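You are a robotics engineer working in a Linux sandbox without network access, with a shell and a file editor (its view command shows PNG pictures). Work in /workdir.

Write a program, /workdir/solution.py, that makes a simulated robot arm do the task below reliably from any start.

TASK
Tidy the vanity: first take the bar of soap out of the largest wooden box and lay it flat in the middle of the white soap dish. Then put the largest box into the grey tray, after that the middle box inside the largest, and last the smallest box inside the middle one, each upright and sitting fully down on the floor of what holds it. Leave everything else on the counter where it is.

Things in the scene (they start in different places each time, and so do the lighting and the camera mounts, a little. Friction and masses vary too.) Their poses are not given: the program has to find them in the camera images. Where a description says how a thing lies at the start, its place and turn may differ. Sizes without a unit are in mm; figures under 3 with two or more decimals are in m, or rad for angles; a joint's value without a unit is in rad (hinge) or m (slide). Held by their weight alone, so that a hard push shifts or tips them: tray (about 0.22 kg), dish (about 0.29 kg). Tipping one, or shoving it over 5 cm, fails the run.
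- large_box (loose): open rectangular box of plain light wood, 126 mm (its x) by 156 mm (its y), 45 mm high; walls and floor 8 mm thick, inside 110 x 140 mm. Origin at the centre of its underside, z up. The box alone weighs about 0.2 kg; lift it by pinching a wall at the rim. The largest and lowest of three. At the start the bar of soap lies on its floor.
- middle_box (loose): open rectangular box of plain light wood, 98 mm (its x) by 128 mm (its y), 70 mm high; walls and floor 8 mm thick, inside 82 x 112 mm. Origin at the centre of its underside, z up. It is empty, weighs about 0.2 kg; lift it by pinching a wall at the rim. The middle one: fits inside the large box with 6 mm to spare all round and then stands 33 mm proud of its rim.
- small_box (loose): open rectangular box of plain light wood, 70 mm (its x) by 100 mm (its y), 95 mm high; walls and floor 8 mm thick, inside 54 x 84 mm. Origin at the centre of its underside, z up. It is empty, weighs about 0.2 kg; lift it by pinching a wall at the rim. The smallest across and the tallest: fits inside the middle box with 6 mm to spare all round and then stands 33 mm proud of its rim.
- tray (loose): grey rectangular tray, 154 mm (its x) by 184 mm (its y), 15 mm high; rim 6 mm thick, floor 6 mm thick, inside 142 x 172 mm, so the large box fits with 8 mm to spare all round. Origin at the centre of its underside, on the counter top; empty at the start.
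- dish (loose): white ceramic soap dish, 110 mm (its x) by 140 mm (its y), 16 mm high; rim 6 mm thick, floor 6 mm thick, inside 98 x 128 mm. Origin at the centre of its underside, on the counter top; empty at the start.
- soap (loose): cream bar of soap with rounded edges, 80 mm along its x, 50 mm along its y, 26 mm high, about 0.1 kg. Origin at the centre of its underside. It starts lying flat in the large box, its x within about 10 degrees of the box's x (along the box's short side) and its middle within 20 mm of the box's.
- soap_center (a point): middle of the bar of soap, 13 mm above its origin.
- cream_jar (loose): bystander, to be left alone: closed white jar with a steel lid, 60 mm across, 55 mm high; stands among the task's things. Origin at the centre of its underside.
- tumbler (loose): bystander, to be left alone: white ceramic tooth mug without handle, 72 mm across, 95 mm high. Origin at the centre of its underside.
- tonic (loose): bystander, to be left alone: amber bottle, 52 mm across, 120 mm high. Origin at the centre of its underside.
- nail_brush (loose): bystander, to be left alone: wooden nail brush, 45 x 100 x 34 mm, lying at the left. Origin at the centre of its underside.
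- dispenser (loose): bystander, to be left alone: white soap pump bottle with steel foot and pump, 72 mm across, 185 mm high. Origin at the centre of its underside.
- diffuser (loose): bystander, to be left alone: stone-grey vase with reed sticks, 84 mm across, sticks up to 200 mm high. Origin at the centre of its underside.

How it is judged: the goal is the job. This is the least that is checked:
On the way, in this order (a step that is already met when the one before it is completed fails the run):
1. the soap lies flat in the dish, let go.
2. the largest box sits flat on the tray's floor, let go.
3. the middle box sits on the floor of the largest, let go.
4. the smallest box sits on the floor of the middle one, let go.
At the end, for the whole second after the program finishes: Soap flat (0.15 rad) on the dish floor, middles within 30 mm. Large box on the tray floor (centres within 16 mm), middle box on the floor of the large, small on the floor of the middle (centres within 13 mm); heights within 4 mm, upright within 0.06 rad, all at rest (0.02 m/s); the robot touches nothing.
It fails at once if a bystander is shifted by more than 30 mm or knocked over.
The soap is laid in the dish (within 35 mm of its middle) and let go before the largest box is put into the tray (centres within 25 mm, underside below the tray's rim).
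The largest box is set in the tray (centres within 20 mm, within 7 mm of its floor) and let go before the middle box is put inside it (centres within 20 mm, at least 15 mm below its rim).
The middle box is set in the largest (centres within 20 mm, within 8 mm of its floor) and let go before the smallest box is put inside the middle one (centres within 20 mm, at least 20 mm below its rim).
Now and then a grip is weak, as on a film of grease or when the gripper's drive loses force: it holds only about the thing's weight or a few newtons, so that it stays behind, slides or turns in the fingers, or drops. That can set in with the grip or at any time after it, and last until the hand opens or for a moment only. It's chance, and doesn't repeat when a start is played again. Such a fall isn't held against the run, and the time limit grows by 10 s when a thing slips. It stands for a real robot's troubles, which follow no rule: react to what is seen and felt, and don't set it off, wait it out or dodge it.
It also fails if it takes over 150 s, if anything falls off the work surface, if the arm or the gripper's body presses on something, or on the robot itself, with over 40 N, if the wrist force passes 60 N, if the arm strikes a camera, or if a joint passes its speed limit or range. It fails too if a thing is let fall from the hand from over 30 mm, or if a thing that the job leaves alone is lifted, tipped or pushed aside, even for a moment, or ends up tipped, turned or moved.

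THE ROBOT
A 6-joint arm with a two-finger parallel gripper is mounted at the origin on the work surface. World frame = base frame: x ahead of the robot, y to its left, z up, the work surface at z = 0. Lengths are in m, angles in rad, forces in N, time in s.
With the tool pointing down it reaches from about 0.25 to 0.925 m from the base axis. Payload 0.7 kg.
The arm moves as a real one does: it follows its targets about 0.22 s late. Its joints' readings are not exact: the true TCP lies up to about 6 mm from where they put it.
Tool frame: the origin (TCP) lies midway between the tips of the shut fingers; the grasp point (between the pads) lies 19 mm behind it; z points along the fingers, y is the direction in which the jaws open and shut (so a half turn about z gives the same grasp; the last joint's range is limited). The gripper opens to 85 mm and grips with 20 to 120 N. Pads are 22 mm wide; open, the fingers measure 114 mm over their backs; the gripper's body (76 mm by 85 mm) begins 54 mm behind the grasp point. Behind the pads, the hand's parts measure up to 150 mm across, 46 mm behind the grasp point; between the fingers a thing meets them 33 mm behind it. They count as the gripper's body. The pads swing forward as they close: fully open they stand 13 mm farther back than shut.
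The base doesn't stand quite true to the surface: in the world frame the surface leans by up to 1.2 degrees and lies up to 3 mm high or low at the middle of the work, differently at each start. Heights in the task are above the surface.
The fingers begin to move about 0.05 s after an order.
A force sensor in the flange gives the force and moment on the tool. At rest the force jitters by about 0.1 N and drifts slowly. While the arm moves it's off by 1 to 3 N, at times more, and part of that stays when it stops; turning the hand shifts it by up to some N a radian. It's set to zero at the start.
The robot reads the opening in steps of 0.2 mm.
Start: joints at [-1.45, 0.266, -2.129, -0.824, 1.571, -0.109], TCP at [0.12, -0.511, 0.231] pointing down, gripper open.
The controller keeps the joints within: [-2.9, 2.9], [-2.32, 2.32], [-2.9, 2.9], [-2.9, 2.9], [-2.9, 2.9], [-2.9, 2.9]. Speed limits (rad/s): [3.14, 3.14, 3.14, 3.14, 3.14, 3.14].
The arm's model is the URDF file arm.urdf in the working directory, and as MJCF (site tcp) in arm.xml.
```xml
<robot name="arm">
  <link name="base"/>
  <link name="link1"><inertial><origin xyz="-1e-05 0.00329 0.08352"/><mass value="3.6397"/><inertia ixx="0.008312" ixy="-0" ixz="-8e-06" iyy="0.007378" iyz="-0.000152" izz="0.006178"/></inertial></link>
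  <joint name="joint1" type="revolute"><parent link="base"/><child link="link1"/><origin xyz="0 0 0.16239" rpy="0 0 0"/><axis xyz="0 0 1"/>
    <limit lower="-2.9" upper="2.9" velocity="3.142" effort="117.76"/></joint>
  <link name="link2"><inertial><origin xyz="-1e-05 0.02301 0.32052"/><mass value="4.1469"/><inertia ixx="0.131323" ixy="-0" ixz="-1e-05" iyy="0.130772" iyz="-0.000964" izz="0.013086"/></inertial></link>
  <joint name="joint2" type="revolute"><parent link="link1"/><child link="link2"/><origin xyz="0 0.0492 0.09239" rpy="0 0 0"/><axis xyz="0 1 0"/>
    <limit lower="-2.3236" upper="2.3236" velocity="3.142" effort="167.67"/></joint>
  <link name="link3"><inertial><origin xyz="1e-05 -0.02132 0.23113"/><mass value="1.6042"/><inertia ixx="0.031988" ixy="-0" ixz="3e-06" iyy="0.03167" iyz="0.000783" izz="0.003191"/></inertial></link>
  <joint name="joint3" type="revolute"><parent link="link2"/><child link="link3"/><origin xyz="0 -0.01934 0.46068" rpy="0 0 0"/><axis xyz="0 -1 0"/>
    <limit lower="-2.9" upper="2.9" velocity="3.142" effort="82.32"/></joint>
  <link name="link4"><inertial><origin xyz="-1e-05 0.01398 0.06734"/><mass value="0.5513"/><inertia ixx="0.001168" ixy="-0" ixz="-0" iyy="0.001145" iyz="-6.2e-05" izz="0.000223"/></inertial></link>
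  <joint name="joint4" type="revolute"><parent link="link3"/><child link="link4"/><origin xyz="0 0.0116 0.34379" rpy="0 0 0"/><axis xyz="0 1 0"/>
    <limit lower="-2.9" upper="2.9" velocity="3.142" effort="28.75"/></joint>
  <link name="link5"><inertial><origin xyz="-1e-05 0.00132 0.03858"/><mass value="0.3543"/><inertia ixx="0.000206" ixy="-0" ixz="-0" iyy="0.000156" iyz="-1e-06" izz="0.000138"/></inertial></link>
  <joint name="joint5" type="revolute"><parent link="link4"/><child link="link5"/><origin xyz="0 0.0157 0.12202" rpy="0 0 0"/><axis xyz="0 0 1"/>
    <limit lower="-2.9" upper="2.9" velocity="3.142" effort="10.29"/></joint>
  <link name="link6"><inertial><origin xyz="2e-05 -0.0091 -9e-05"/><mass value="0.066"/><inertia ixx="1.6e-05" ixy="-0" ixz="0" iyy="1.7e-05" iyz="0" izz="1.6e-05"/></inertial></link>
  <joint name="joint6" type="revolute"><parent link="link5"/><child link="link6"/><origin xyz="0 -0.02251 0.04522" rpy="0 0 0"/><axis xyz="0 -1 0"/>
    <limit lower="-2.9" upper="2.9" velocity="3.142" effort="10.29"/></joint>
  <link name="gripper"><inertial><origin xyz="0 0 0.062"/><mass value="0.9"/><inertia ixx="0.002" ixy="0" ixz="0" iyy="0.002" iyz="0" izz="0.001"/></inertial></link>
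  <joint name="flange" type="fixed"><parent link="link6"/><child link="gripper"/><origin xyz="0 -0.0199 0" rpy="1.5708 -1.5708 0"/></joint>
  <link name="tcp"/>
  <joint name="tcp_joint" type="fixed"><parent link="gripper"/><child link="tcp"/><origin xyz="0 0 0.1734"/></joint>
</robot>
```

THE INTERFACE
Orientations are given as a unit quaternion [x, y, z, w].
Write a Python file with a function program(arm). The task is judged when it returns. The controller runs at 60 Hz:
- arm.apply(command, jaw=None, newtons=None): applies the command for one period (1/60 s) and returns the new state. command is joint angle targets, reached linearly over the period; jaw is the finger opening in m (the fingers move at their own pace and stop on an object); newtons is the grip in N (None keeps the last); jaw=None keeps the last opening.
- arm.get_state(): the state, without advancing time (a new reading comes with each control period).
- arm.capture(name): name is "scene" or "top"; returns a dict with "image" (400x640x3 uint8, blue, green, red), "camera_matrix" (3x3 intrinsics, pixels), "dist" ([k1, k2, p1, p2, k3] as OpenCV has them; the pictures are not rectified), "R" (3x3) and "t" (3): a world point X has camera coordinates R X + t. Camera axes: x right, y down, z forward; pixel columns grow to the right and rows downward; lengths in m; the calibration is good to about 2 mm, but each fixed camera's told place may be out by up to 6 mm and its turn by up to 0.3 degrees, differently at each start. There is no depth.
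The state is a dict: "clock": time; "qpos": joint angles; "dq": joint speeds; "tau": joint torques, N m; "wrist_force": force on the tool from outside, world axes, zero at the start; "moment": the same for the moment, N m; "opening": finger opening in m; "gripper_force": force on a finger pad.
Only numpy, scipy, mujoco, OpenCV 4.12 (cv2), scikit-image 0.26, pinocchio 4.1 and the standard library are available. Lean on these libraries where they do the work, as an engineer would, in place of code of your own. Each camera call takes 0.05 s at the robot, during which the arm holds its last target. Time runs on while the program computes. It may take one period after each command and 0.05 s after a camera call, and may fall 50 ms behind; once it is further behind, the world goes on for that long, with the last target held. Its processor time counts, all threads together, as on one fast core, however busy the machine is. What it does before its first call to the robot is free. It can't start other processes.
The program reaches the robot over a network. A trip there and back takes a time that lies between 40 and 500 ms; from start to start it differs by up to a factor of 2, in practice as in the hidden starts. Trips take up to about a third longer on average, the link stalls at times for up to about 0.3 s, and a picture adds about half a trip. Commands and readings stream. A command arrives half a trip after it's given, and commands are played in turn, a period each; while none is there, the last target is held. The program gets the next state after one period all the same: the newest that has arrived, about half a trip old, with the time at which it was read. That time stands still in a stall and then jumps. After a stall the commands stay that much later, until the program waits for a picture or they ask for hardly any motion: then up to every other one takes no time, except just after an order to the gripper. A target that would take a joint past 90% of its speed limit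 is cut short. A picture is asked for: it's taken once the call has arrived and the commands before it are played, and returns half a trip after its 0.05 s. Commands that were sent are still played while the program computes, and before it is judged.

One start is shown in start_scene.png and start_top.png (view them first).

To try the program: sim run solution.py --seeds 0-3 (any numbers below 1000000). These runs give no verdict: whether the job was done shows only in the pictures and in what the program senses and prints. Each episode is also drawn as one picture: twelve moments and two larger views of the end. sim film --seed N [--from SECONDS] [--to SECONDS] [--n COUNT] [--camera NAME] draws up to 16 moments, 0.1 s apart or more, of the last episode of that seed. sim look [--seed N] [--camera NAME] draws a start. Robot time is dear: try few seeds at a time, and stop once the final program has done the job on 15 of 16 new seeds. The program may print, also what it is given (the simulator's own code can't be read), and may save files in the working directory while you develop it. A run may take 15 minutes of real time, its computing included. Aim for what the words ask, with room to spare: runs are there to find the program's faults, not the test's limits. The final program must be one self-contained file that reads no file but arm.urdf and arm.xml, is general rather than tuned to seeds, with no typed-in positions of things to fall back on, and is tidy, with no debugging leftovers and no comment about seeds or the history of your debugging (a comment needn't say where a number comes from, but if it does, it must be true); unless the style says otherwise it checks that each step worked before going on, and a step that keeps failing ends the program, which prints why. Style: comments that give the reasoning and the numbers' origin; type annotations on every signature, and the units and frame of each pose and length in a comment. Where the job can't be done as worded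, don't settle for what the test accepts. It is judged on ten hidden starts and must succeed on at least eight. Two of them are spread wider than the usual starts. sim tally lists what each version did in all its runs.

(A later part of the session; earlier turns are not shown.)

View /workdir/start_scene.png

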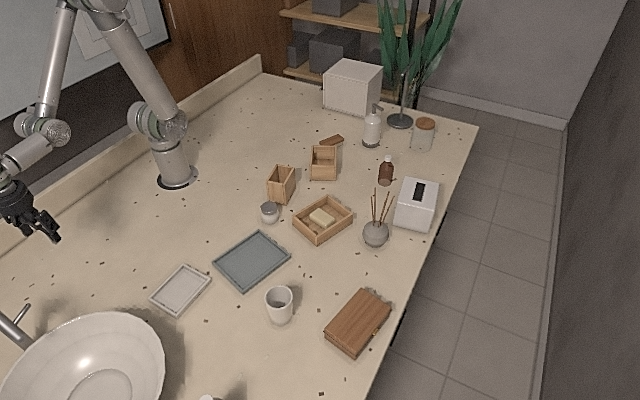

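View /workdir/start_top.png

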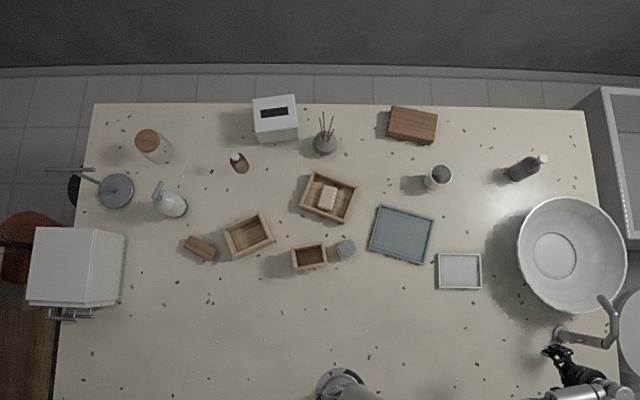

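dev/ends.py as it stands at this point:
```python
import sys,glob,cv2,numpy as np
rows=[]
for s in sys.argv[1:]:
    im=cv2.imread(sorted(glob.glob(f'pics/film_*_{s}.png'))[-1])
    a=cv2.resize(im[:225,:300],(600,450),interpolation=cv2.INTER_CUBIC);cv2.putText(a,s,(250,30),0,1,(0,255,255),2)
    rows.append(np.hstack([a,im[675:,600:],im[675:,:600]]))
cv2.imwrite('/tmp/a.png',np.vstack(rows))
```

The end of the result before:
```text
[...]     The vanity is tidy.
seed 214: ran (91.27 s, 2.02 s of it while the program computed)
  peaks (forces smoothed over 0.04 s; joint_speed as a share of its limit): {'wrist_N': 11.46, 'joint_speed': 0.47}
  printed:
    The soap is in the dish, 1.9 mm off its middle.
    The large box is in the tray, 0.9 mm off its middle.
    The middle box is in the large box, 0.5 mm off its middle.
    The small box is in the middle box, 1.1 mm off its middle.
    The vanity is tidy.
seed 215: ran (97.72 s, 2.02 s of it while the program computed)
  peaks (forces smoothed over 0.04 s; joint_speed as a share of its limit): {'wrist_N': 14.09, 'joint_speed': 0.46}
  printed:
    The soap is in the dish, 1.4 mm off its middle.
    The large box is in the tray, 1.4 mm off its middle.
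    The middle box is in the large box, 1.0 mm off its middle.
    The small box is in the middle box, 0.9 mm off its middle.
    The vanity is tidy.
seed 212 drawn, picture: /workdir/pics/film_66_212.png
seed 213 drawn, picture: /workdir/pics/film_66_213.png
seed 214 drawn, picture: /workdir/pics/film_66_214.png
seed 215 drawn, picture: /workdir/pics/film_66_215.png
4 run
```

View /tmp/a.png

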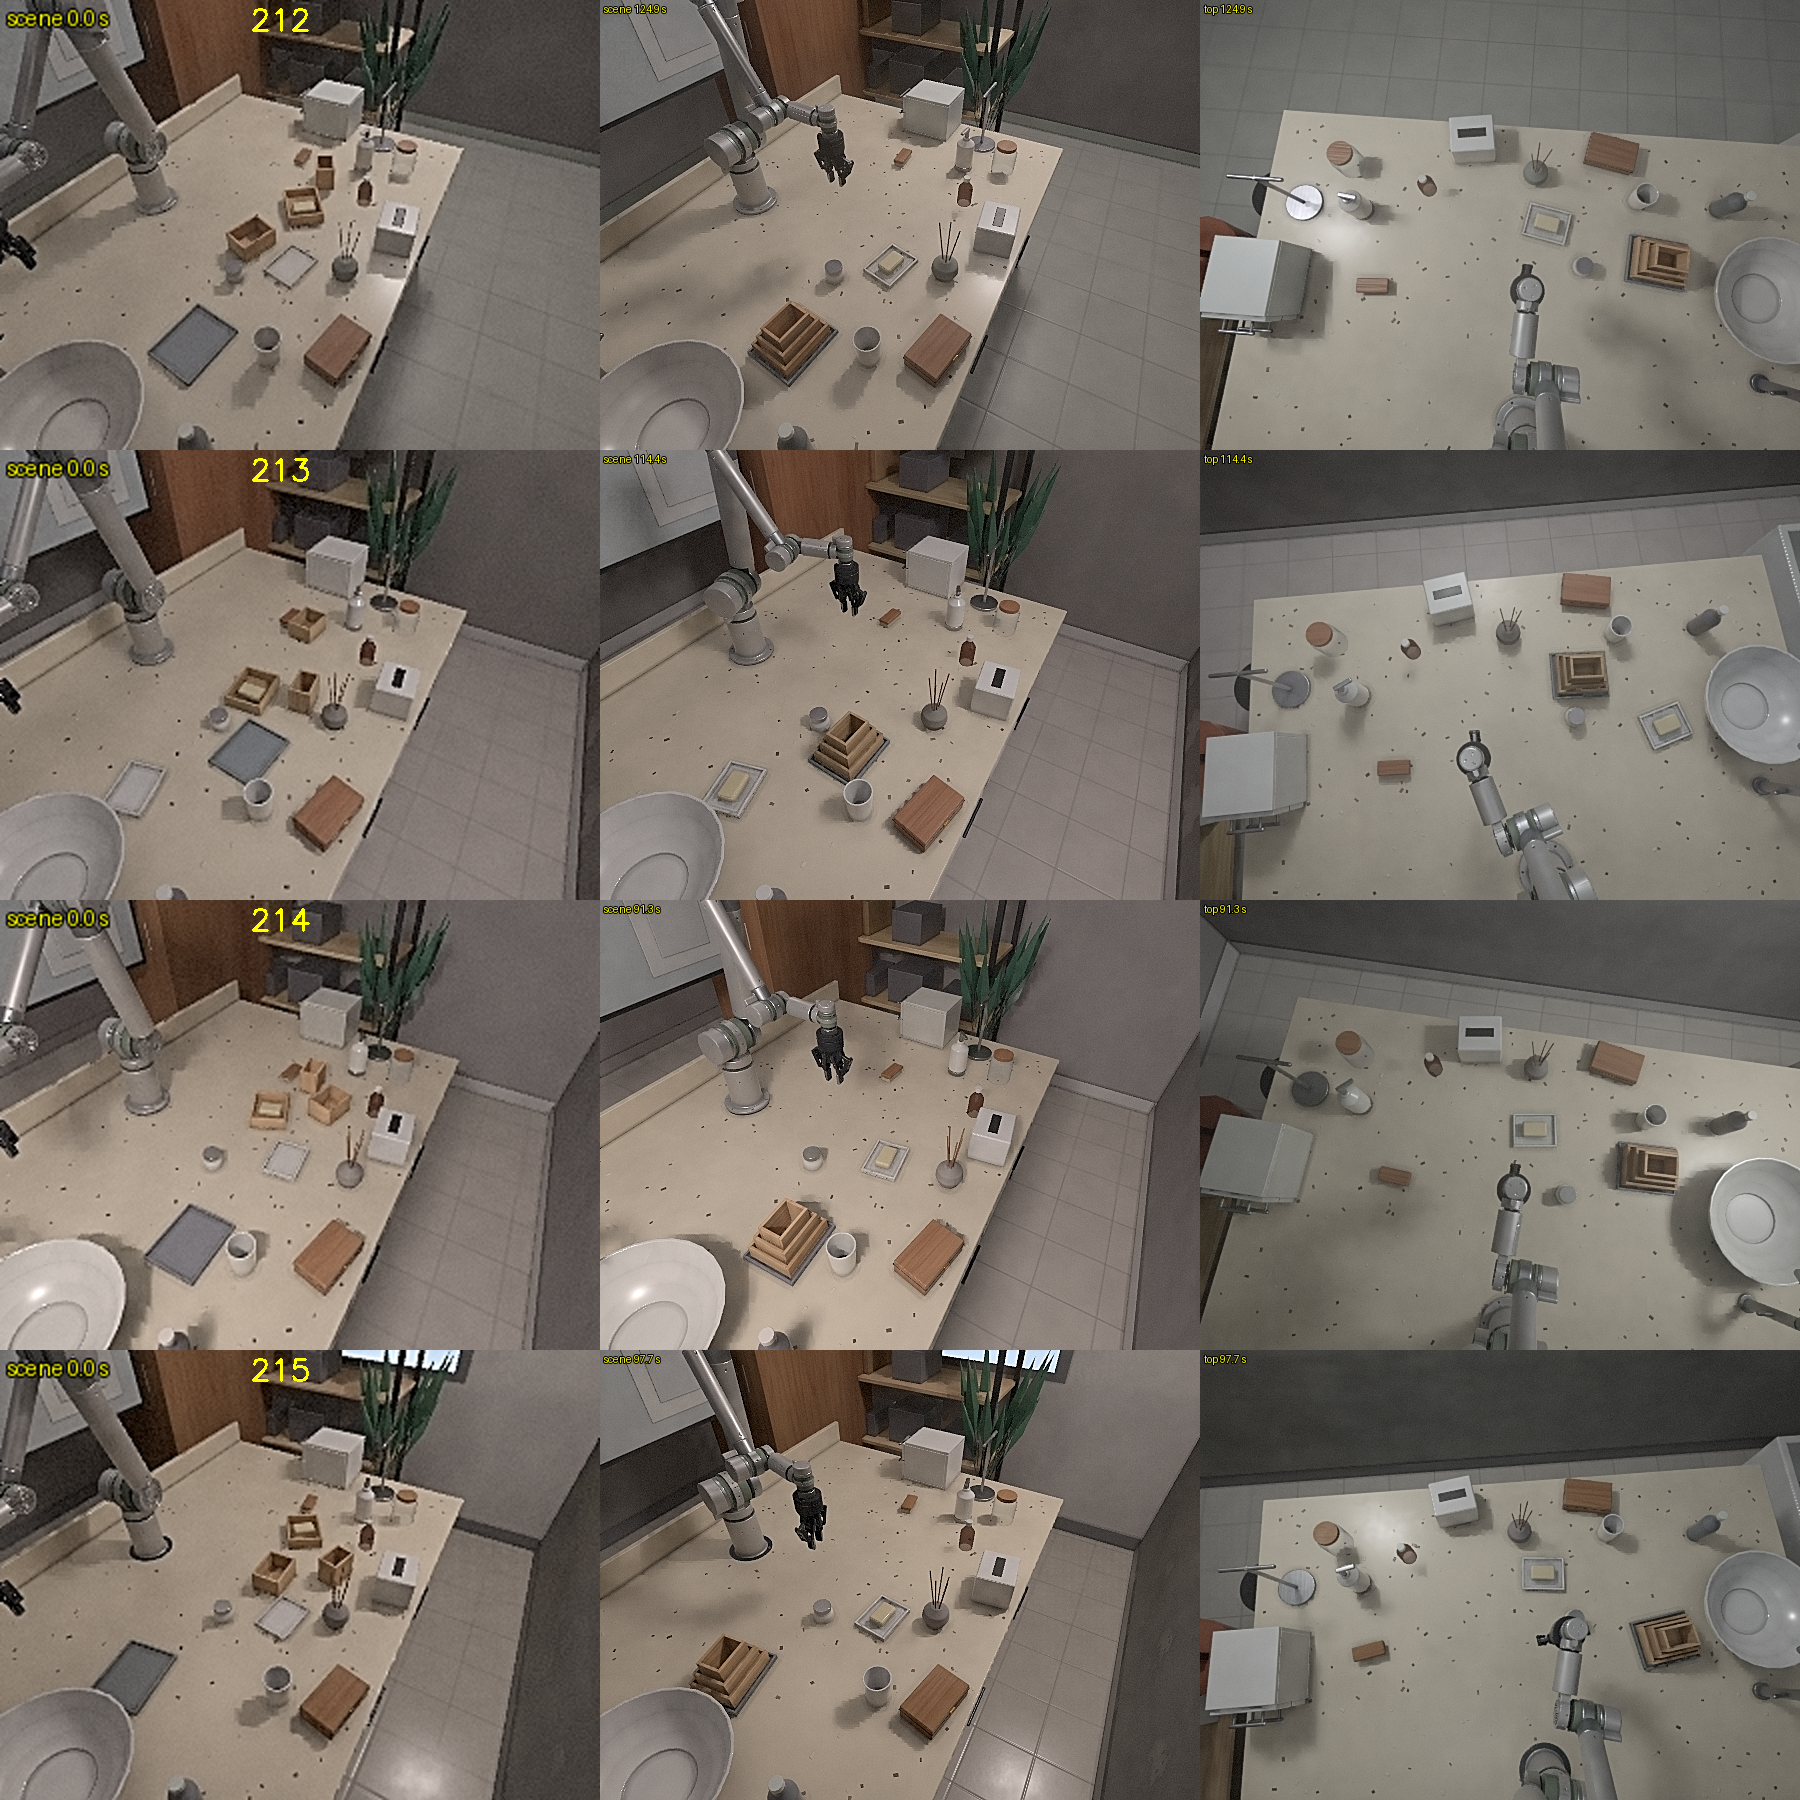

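```bash
cd /workdir; sim run solution.py --seeds 216-219 2>&1 | cut -c1-200; python dev/ends.py 216 217 218 219
```

View /tmp/a.png

```text
seed 216: ran (105.97 s, 2.09 s of it while the program computed)
  peaks (forces smoothed over 0.04 s; joint_speed as a share of its limit): {'wrist_N': 21.07, 'joint_speed': 0.49}
  printed:
    The soap is in the dish, 4.4 mm off its middle.
    The large box is in the tray, 1.5 mm off its middle.
    The middle box is in the large box, 0.9 mm off its middle.
    The small box is in the middle box, 1.3 mm off its middle.
    The vanity is tidy.
seed 217: stopped at 91.80 s: the force at the wrist passed 60 N (91.8 s, 2.22 s of it while the program computed)
  peaks (forces smoothed over 0.04 s; joint_speed as a share of its limit): {'wrist_N': 60.63, 'joint_speed': 0.4}
  printed:
    The soap is in the dish, 1.4 mm off its middle.
    The large box is in the tray, 0.9 mm off its middle.
    The middle box is in the large box, 0.2 mm off its middle.
seed 218: ran (103.52 s, 2.65 s of it while the program computed)
  peaks (forces smoothed over 0.04 s; joint_speed as a share of its limit): {'wrist_N': 22.44, 'joint_speed': 0.5}
  printed:
    The soap is in the dish, 3.8 mm off its middle.
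    large box: the grip gave way (7.7 mm, 15 N); looking again
    The large box is in the tray, 1.0 mm off its middle.
    The middle box is in the large box, 1.3 mm off its middle.
    The small box is in the middle box, 0.9 mm off its middle.
    The vanity is tidy.
seed 219: ran (91.57 s, 2.31 s of it while the program computed)
  peaks (forces smoothed over 0.04 s; joint_speed as a share of its limit): {'wrist_N': 17.86, 'joint_speed': 0.36}
  printed:
    The soap is in the dish, 3.8 mm off its middle.
    The large box is in the tray, 0.6 mm off its middle.
    The middle box is in the large box, 0.6 mm off its middle.
    The small box is in the middle box, 0.6 mm off its middle.
    The vanity is tidy.
seed 216 drawn, picture: /workdir/pics/film_70_216.png
seed 217 drawn, picture: /workdir/pics/film_70_217.png
seed 218 drawn, picture: /workdir/pics/film_70_218.png
seed 219 drawn, picture: /workdir/pics/film_70_219.png
4 run
```

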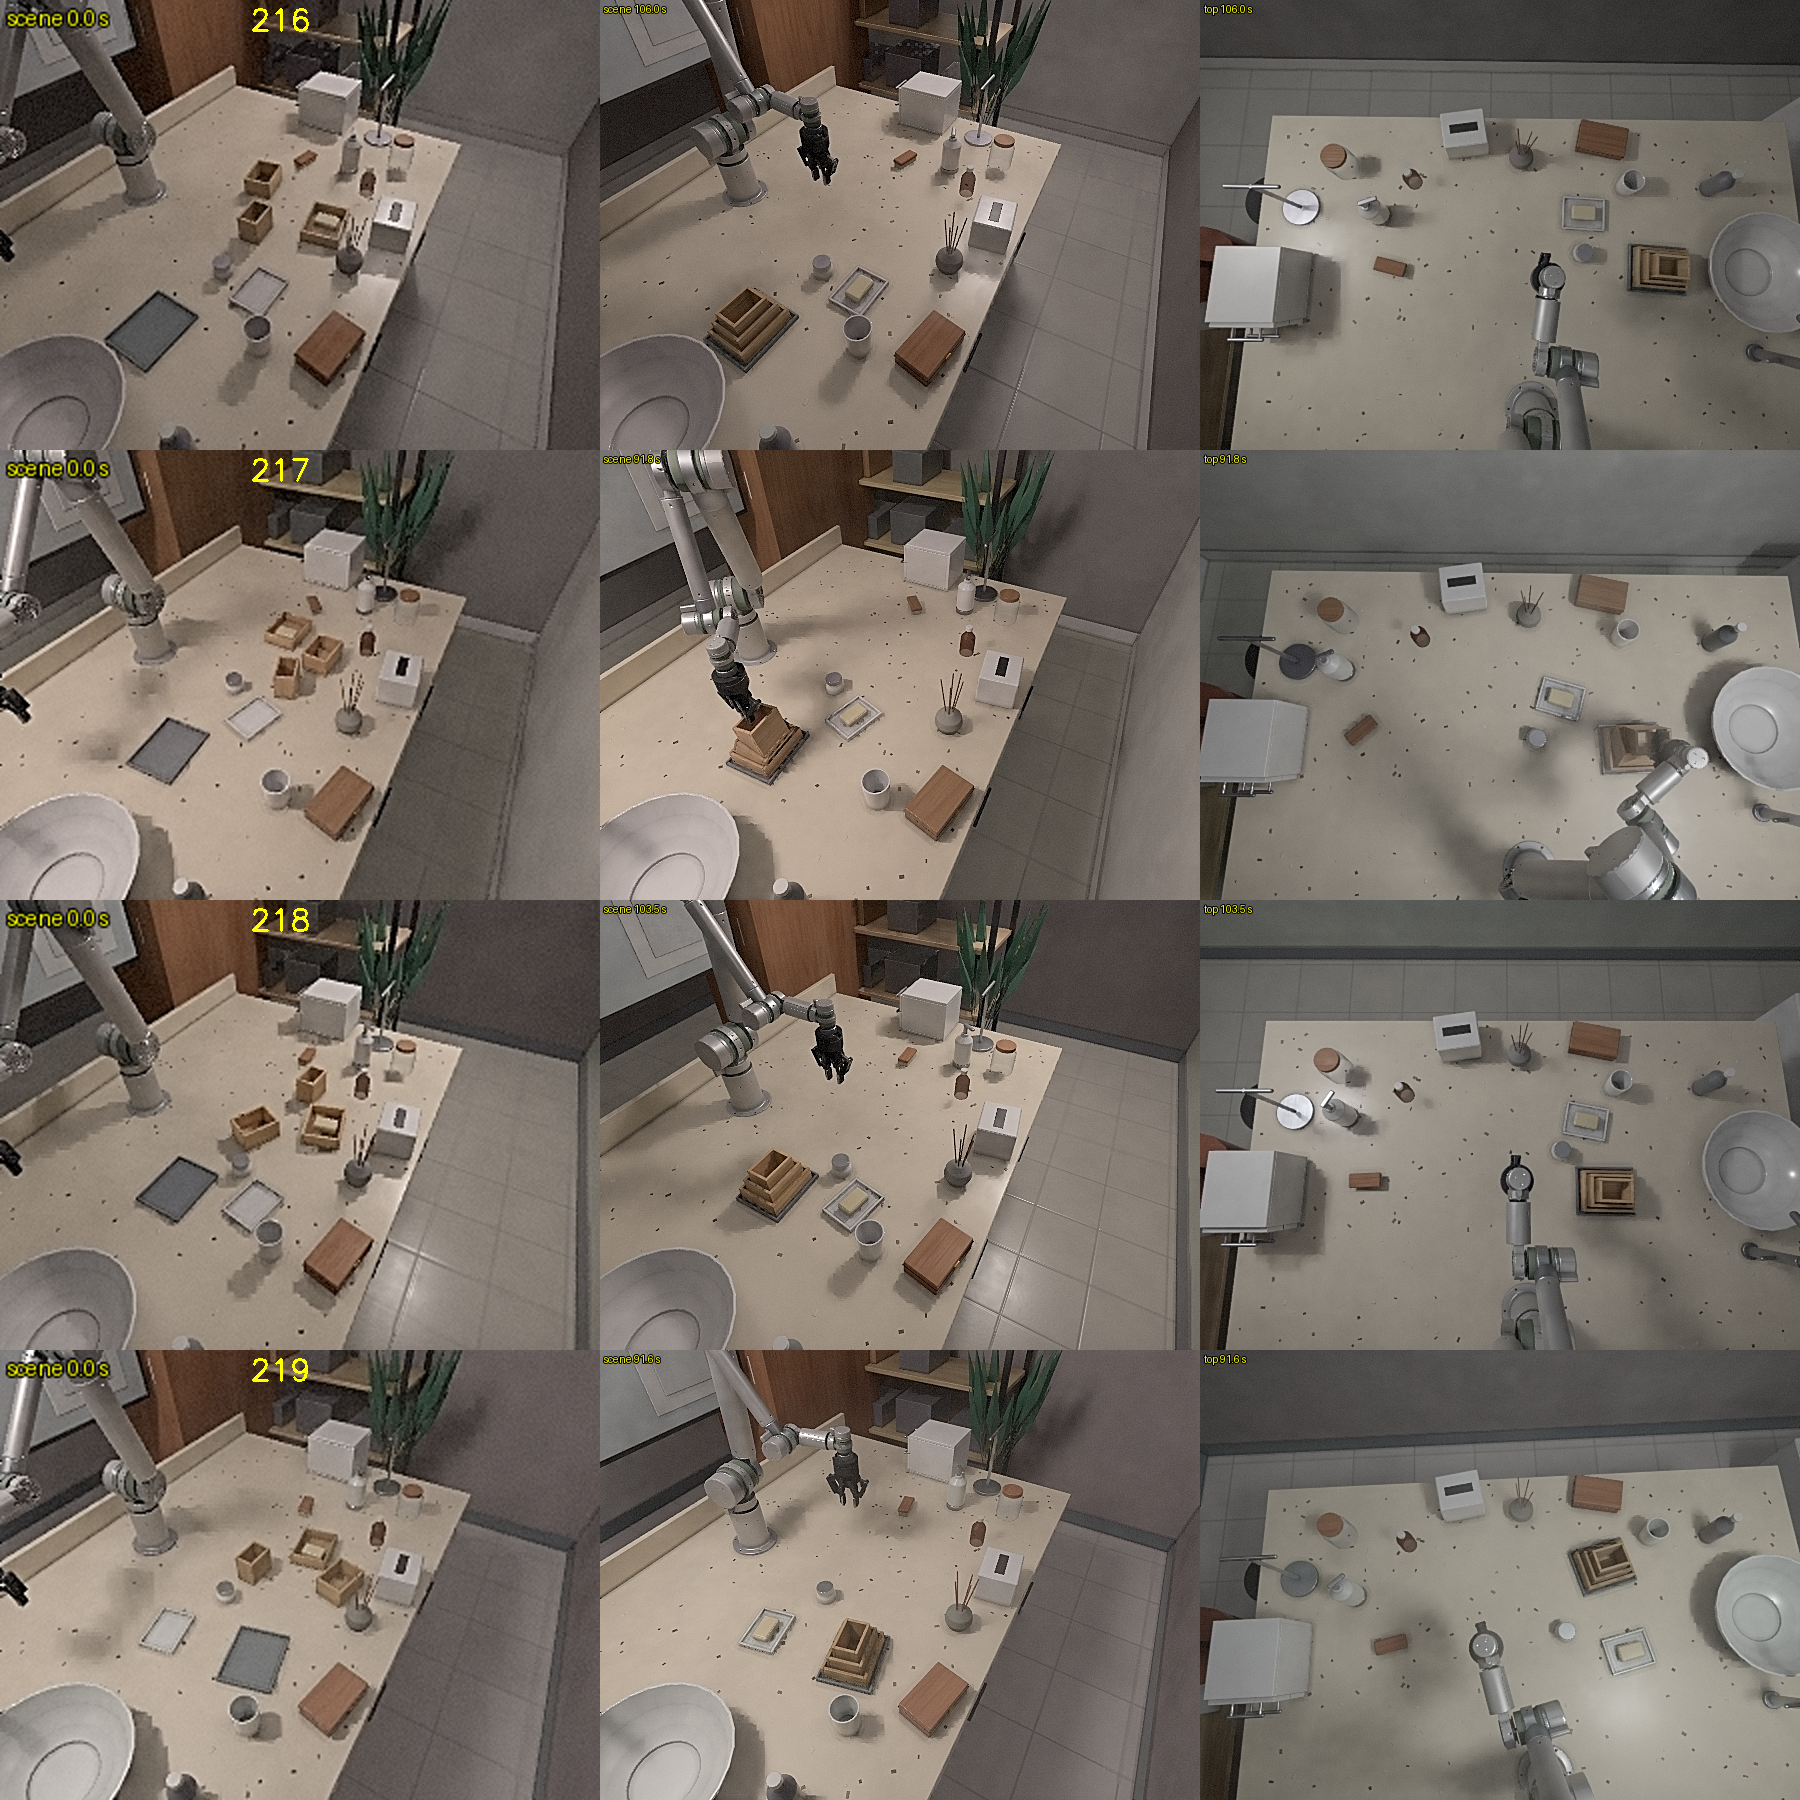

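```bash
cd /workdir; sim film --seed 217 --from 76 --to 91.8 --n 16 --camera scene; sim film --seed 217 --from 88.8 --to 91.8 --n 6 --camera scene
```

```text
picture: /workdir/pics/part_2_217.png
picture: /workdir/pics/part_3_217.png
```

View /workdir/pics/part_2_217.png

View /workdir/pics/part_3_217.png

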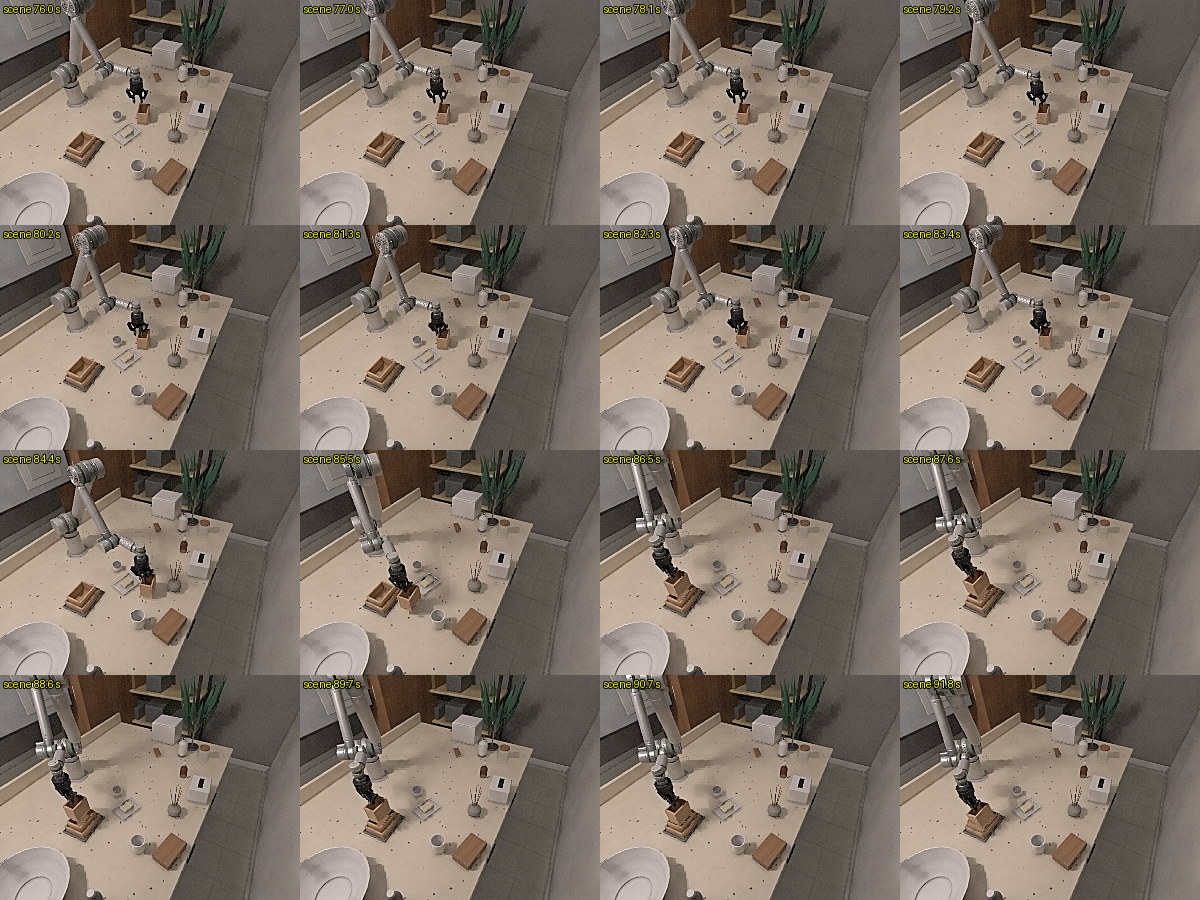

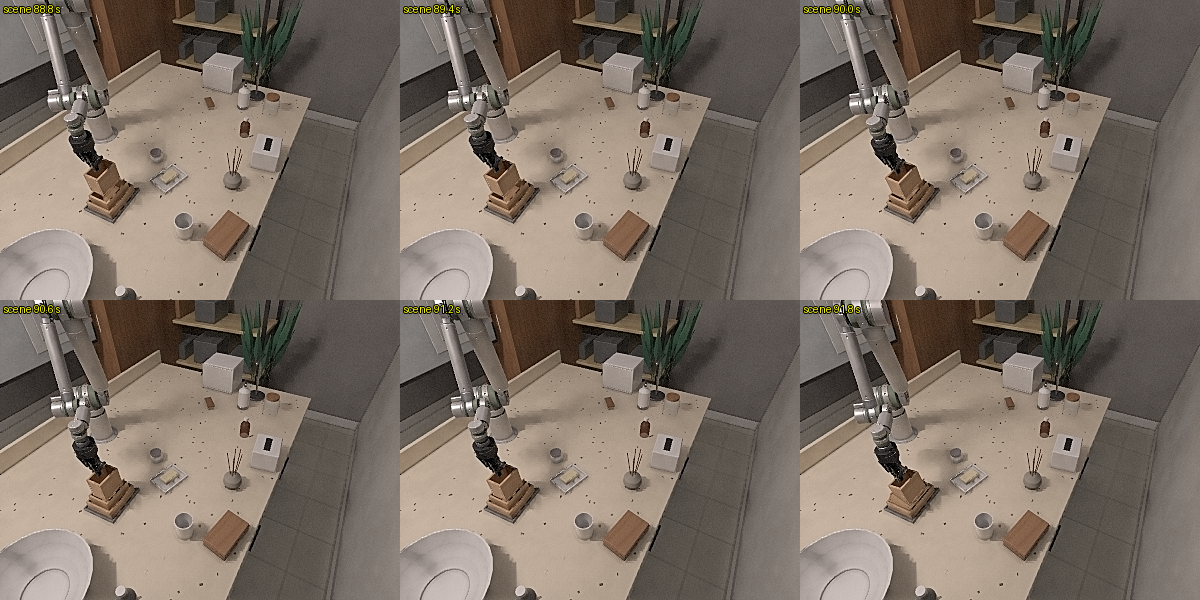

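```bash
cd /workdir; python - <<'E'
import subprocess,cv2,numpy as np,re
rows=[]
for cam,box in (('scene',(.17,.48,.41,.78)),('top',(.62,.52,.86,.82))):
    r=[]
    for t in (88.0,90.2,91.1,91.5,91.8):
        o=subprocess.run(f'sim film --seed 217 --from {t-.1:.1f} --to {t} --n 1 --camera {cam}',shell=True,capture_output=True,text=True).stdout
        im=cv2.imread(re.search(r'/\S+png',o).group());h,w=im.shape[:2]
        r.append(cv2.resize(im[int(box[1]*h):int(box[3]*h),int(box[0]*w):int(box[2]*w)],(400,375),interpolation=cv2.INTER_CUBIC))
    print(im.shape);rows.append(np.hstack(r))
cv2.imwrite('/tmp/a.png',np.vstack(rows))
E
sim tally | tail -8; md5sum solution.py
```

View /tmp/a.png

```text
(450, 1200, 3)
(450, 1200, 3)
version 7, dev/inj_a.py: 1 runs, on seeds 8; peak wrist force 19 N, highest fall 21 mm, largest shift of a thing to be left alone 0 mm
version 8, dev/inj_b.py: 1 runs, on seeds 9; peak wrist force 18 N, highest fall 21 mm, largest shift of a thing to be left alone 0 mm
version 9, dev/inj_c.py: 1 runs, on seeds 10; peak wrist force 22 N, highest fall 3 mm, largest shift of a thing to be left alone 0 mm
version 10, dev/grab.py: 24 runs, on seeds 100-123; peak wrist force 0 N, highest fall 0 mm, largest shift of a thing to be left alone 0 mm
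version 11, dev/inj_c.py: 1 runs, on seeds 11; peak wrist force 33 N, highest fall 4 mm, largest shift of a thing to be left alone 0 mm
version 12, dev/inj_d.py: 1 runs, on seeds 12; peak wrist force 18 N, highest fall 13 mm, largest shift of a thing to be left alone 0 mm
version 13, solution.py: 4 runs, on seeds 200-203; peak wrist force 41 N, highest fall 0 mm, largest shift of a thing to be left alone 0 mm
version 14, solution.py as it stands: 16 runs, on seeds 204-219; peak wrist force 61 N, highest fall 0 mm, largest shift of a thing to be left alone 0 mm
d1f8e030c857320c1d7c6f4573d99702  solution.py
```

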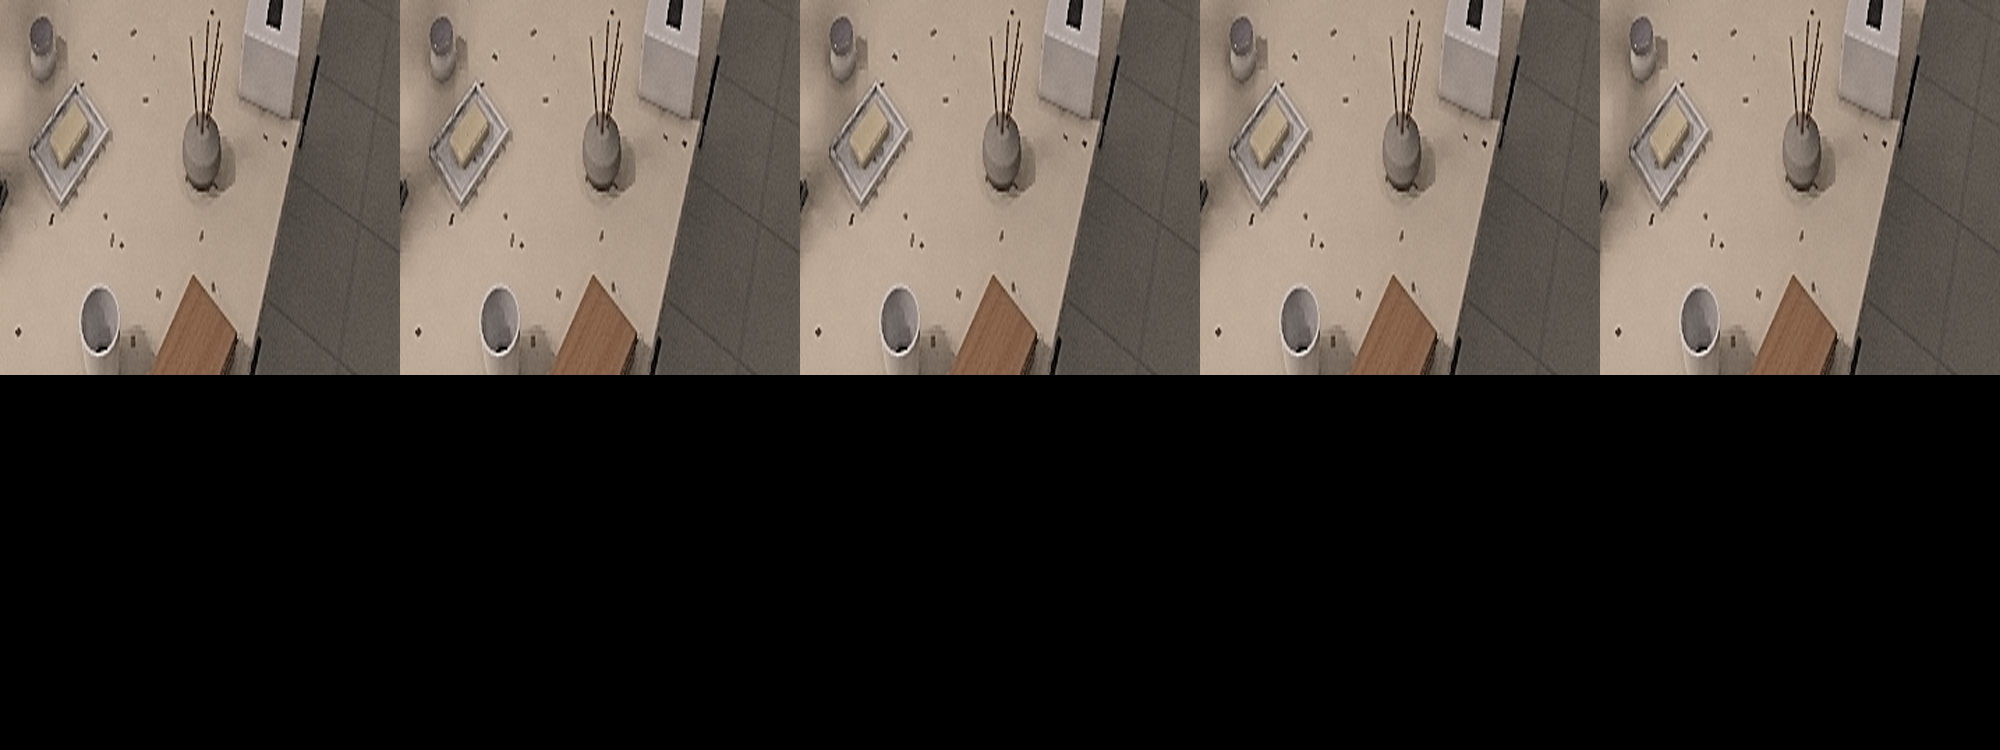

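```bash
cd /workdir; python - <<'E'
import glob,cv2,numpy as np,re
fs=sorted(glob.glob('pics/part_*_217.png'),key=lambda f:int(f.split('_')[1]))[-10:]
rows=[]
for k,box in enumerate(((100,225,230,345),(385,240,515,360))):
    rows.append(np.hstack([cv2.resize(cv2.imread(f)[box[1]:box[3],box[0]:box[2]],None,fx=3.5,fy=3.5,interpolation=cv2.INTER_CUBIC) for f in fs[5*k:5*k+5]]))
cv2.imwrite('/tmp/a.png',np.vstack(rows))
E
sim tally | head -8
```

View /tmp/a.png

```text
versions 1-2: 13 runs
version 3, dev/logged.py: 2 runs, on seeds 0-1; peak wrist force 21 N, highest fall 0 mm, largest shift of a thing to be left alone 0 mm
version 4, dev/logged.py: 4 runs, on seeds 2-5; peak wrist force 22 N, highest fall 0 mm, largest shift of a thing to be left alone 0 mm
version 5, dev/inj_a.py: 1 runs, on seeds 6; peak wrist force 61 N, highest fall 20 mm, largest shift of a thing to be left alone 0 mm
version 6, dev/inj_b.py: 1 runs, on seeds 7; peak wrist force 16 N, highest fall 20 mm, largest shift of a thing to be left alone 0 mm
version 7, dev/inj_a.py: 1 runs, on seeds 8; peak wrist force 19 N, highest fall 21 mm, largest shift of a thing to be left alone 0 mm
version 8, dev/inj_b.py: 1 runs, on seeds 9; peak wrist force 18 N, highest fall 21 mm, largest shift of a thing to be left alone 0 mm
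version 9, dev/inj_c.py: 1 runs, on seeds 10; peak wrist force 22 N, highest fall 3 mm, largest shift of a thing to be left alone 0 mm
```

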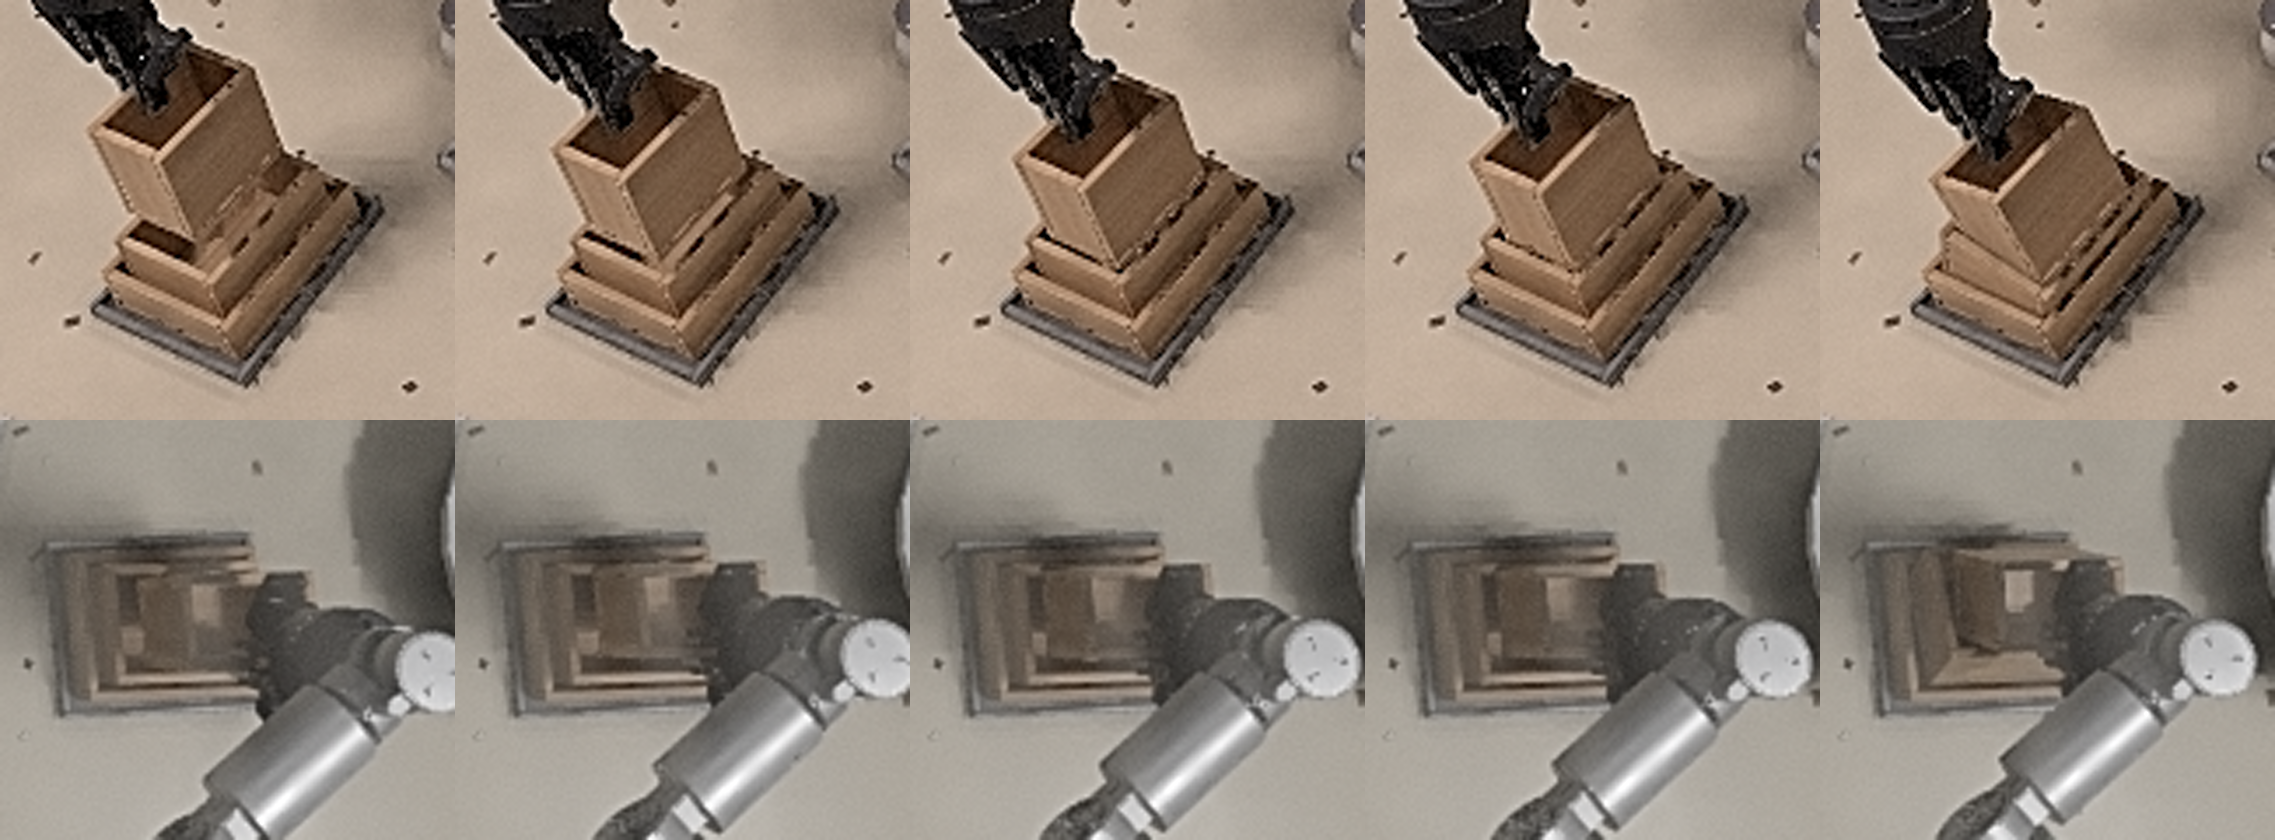

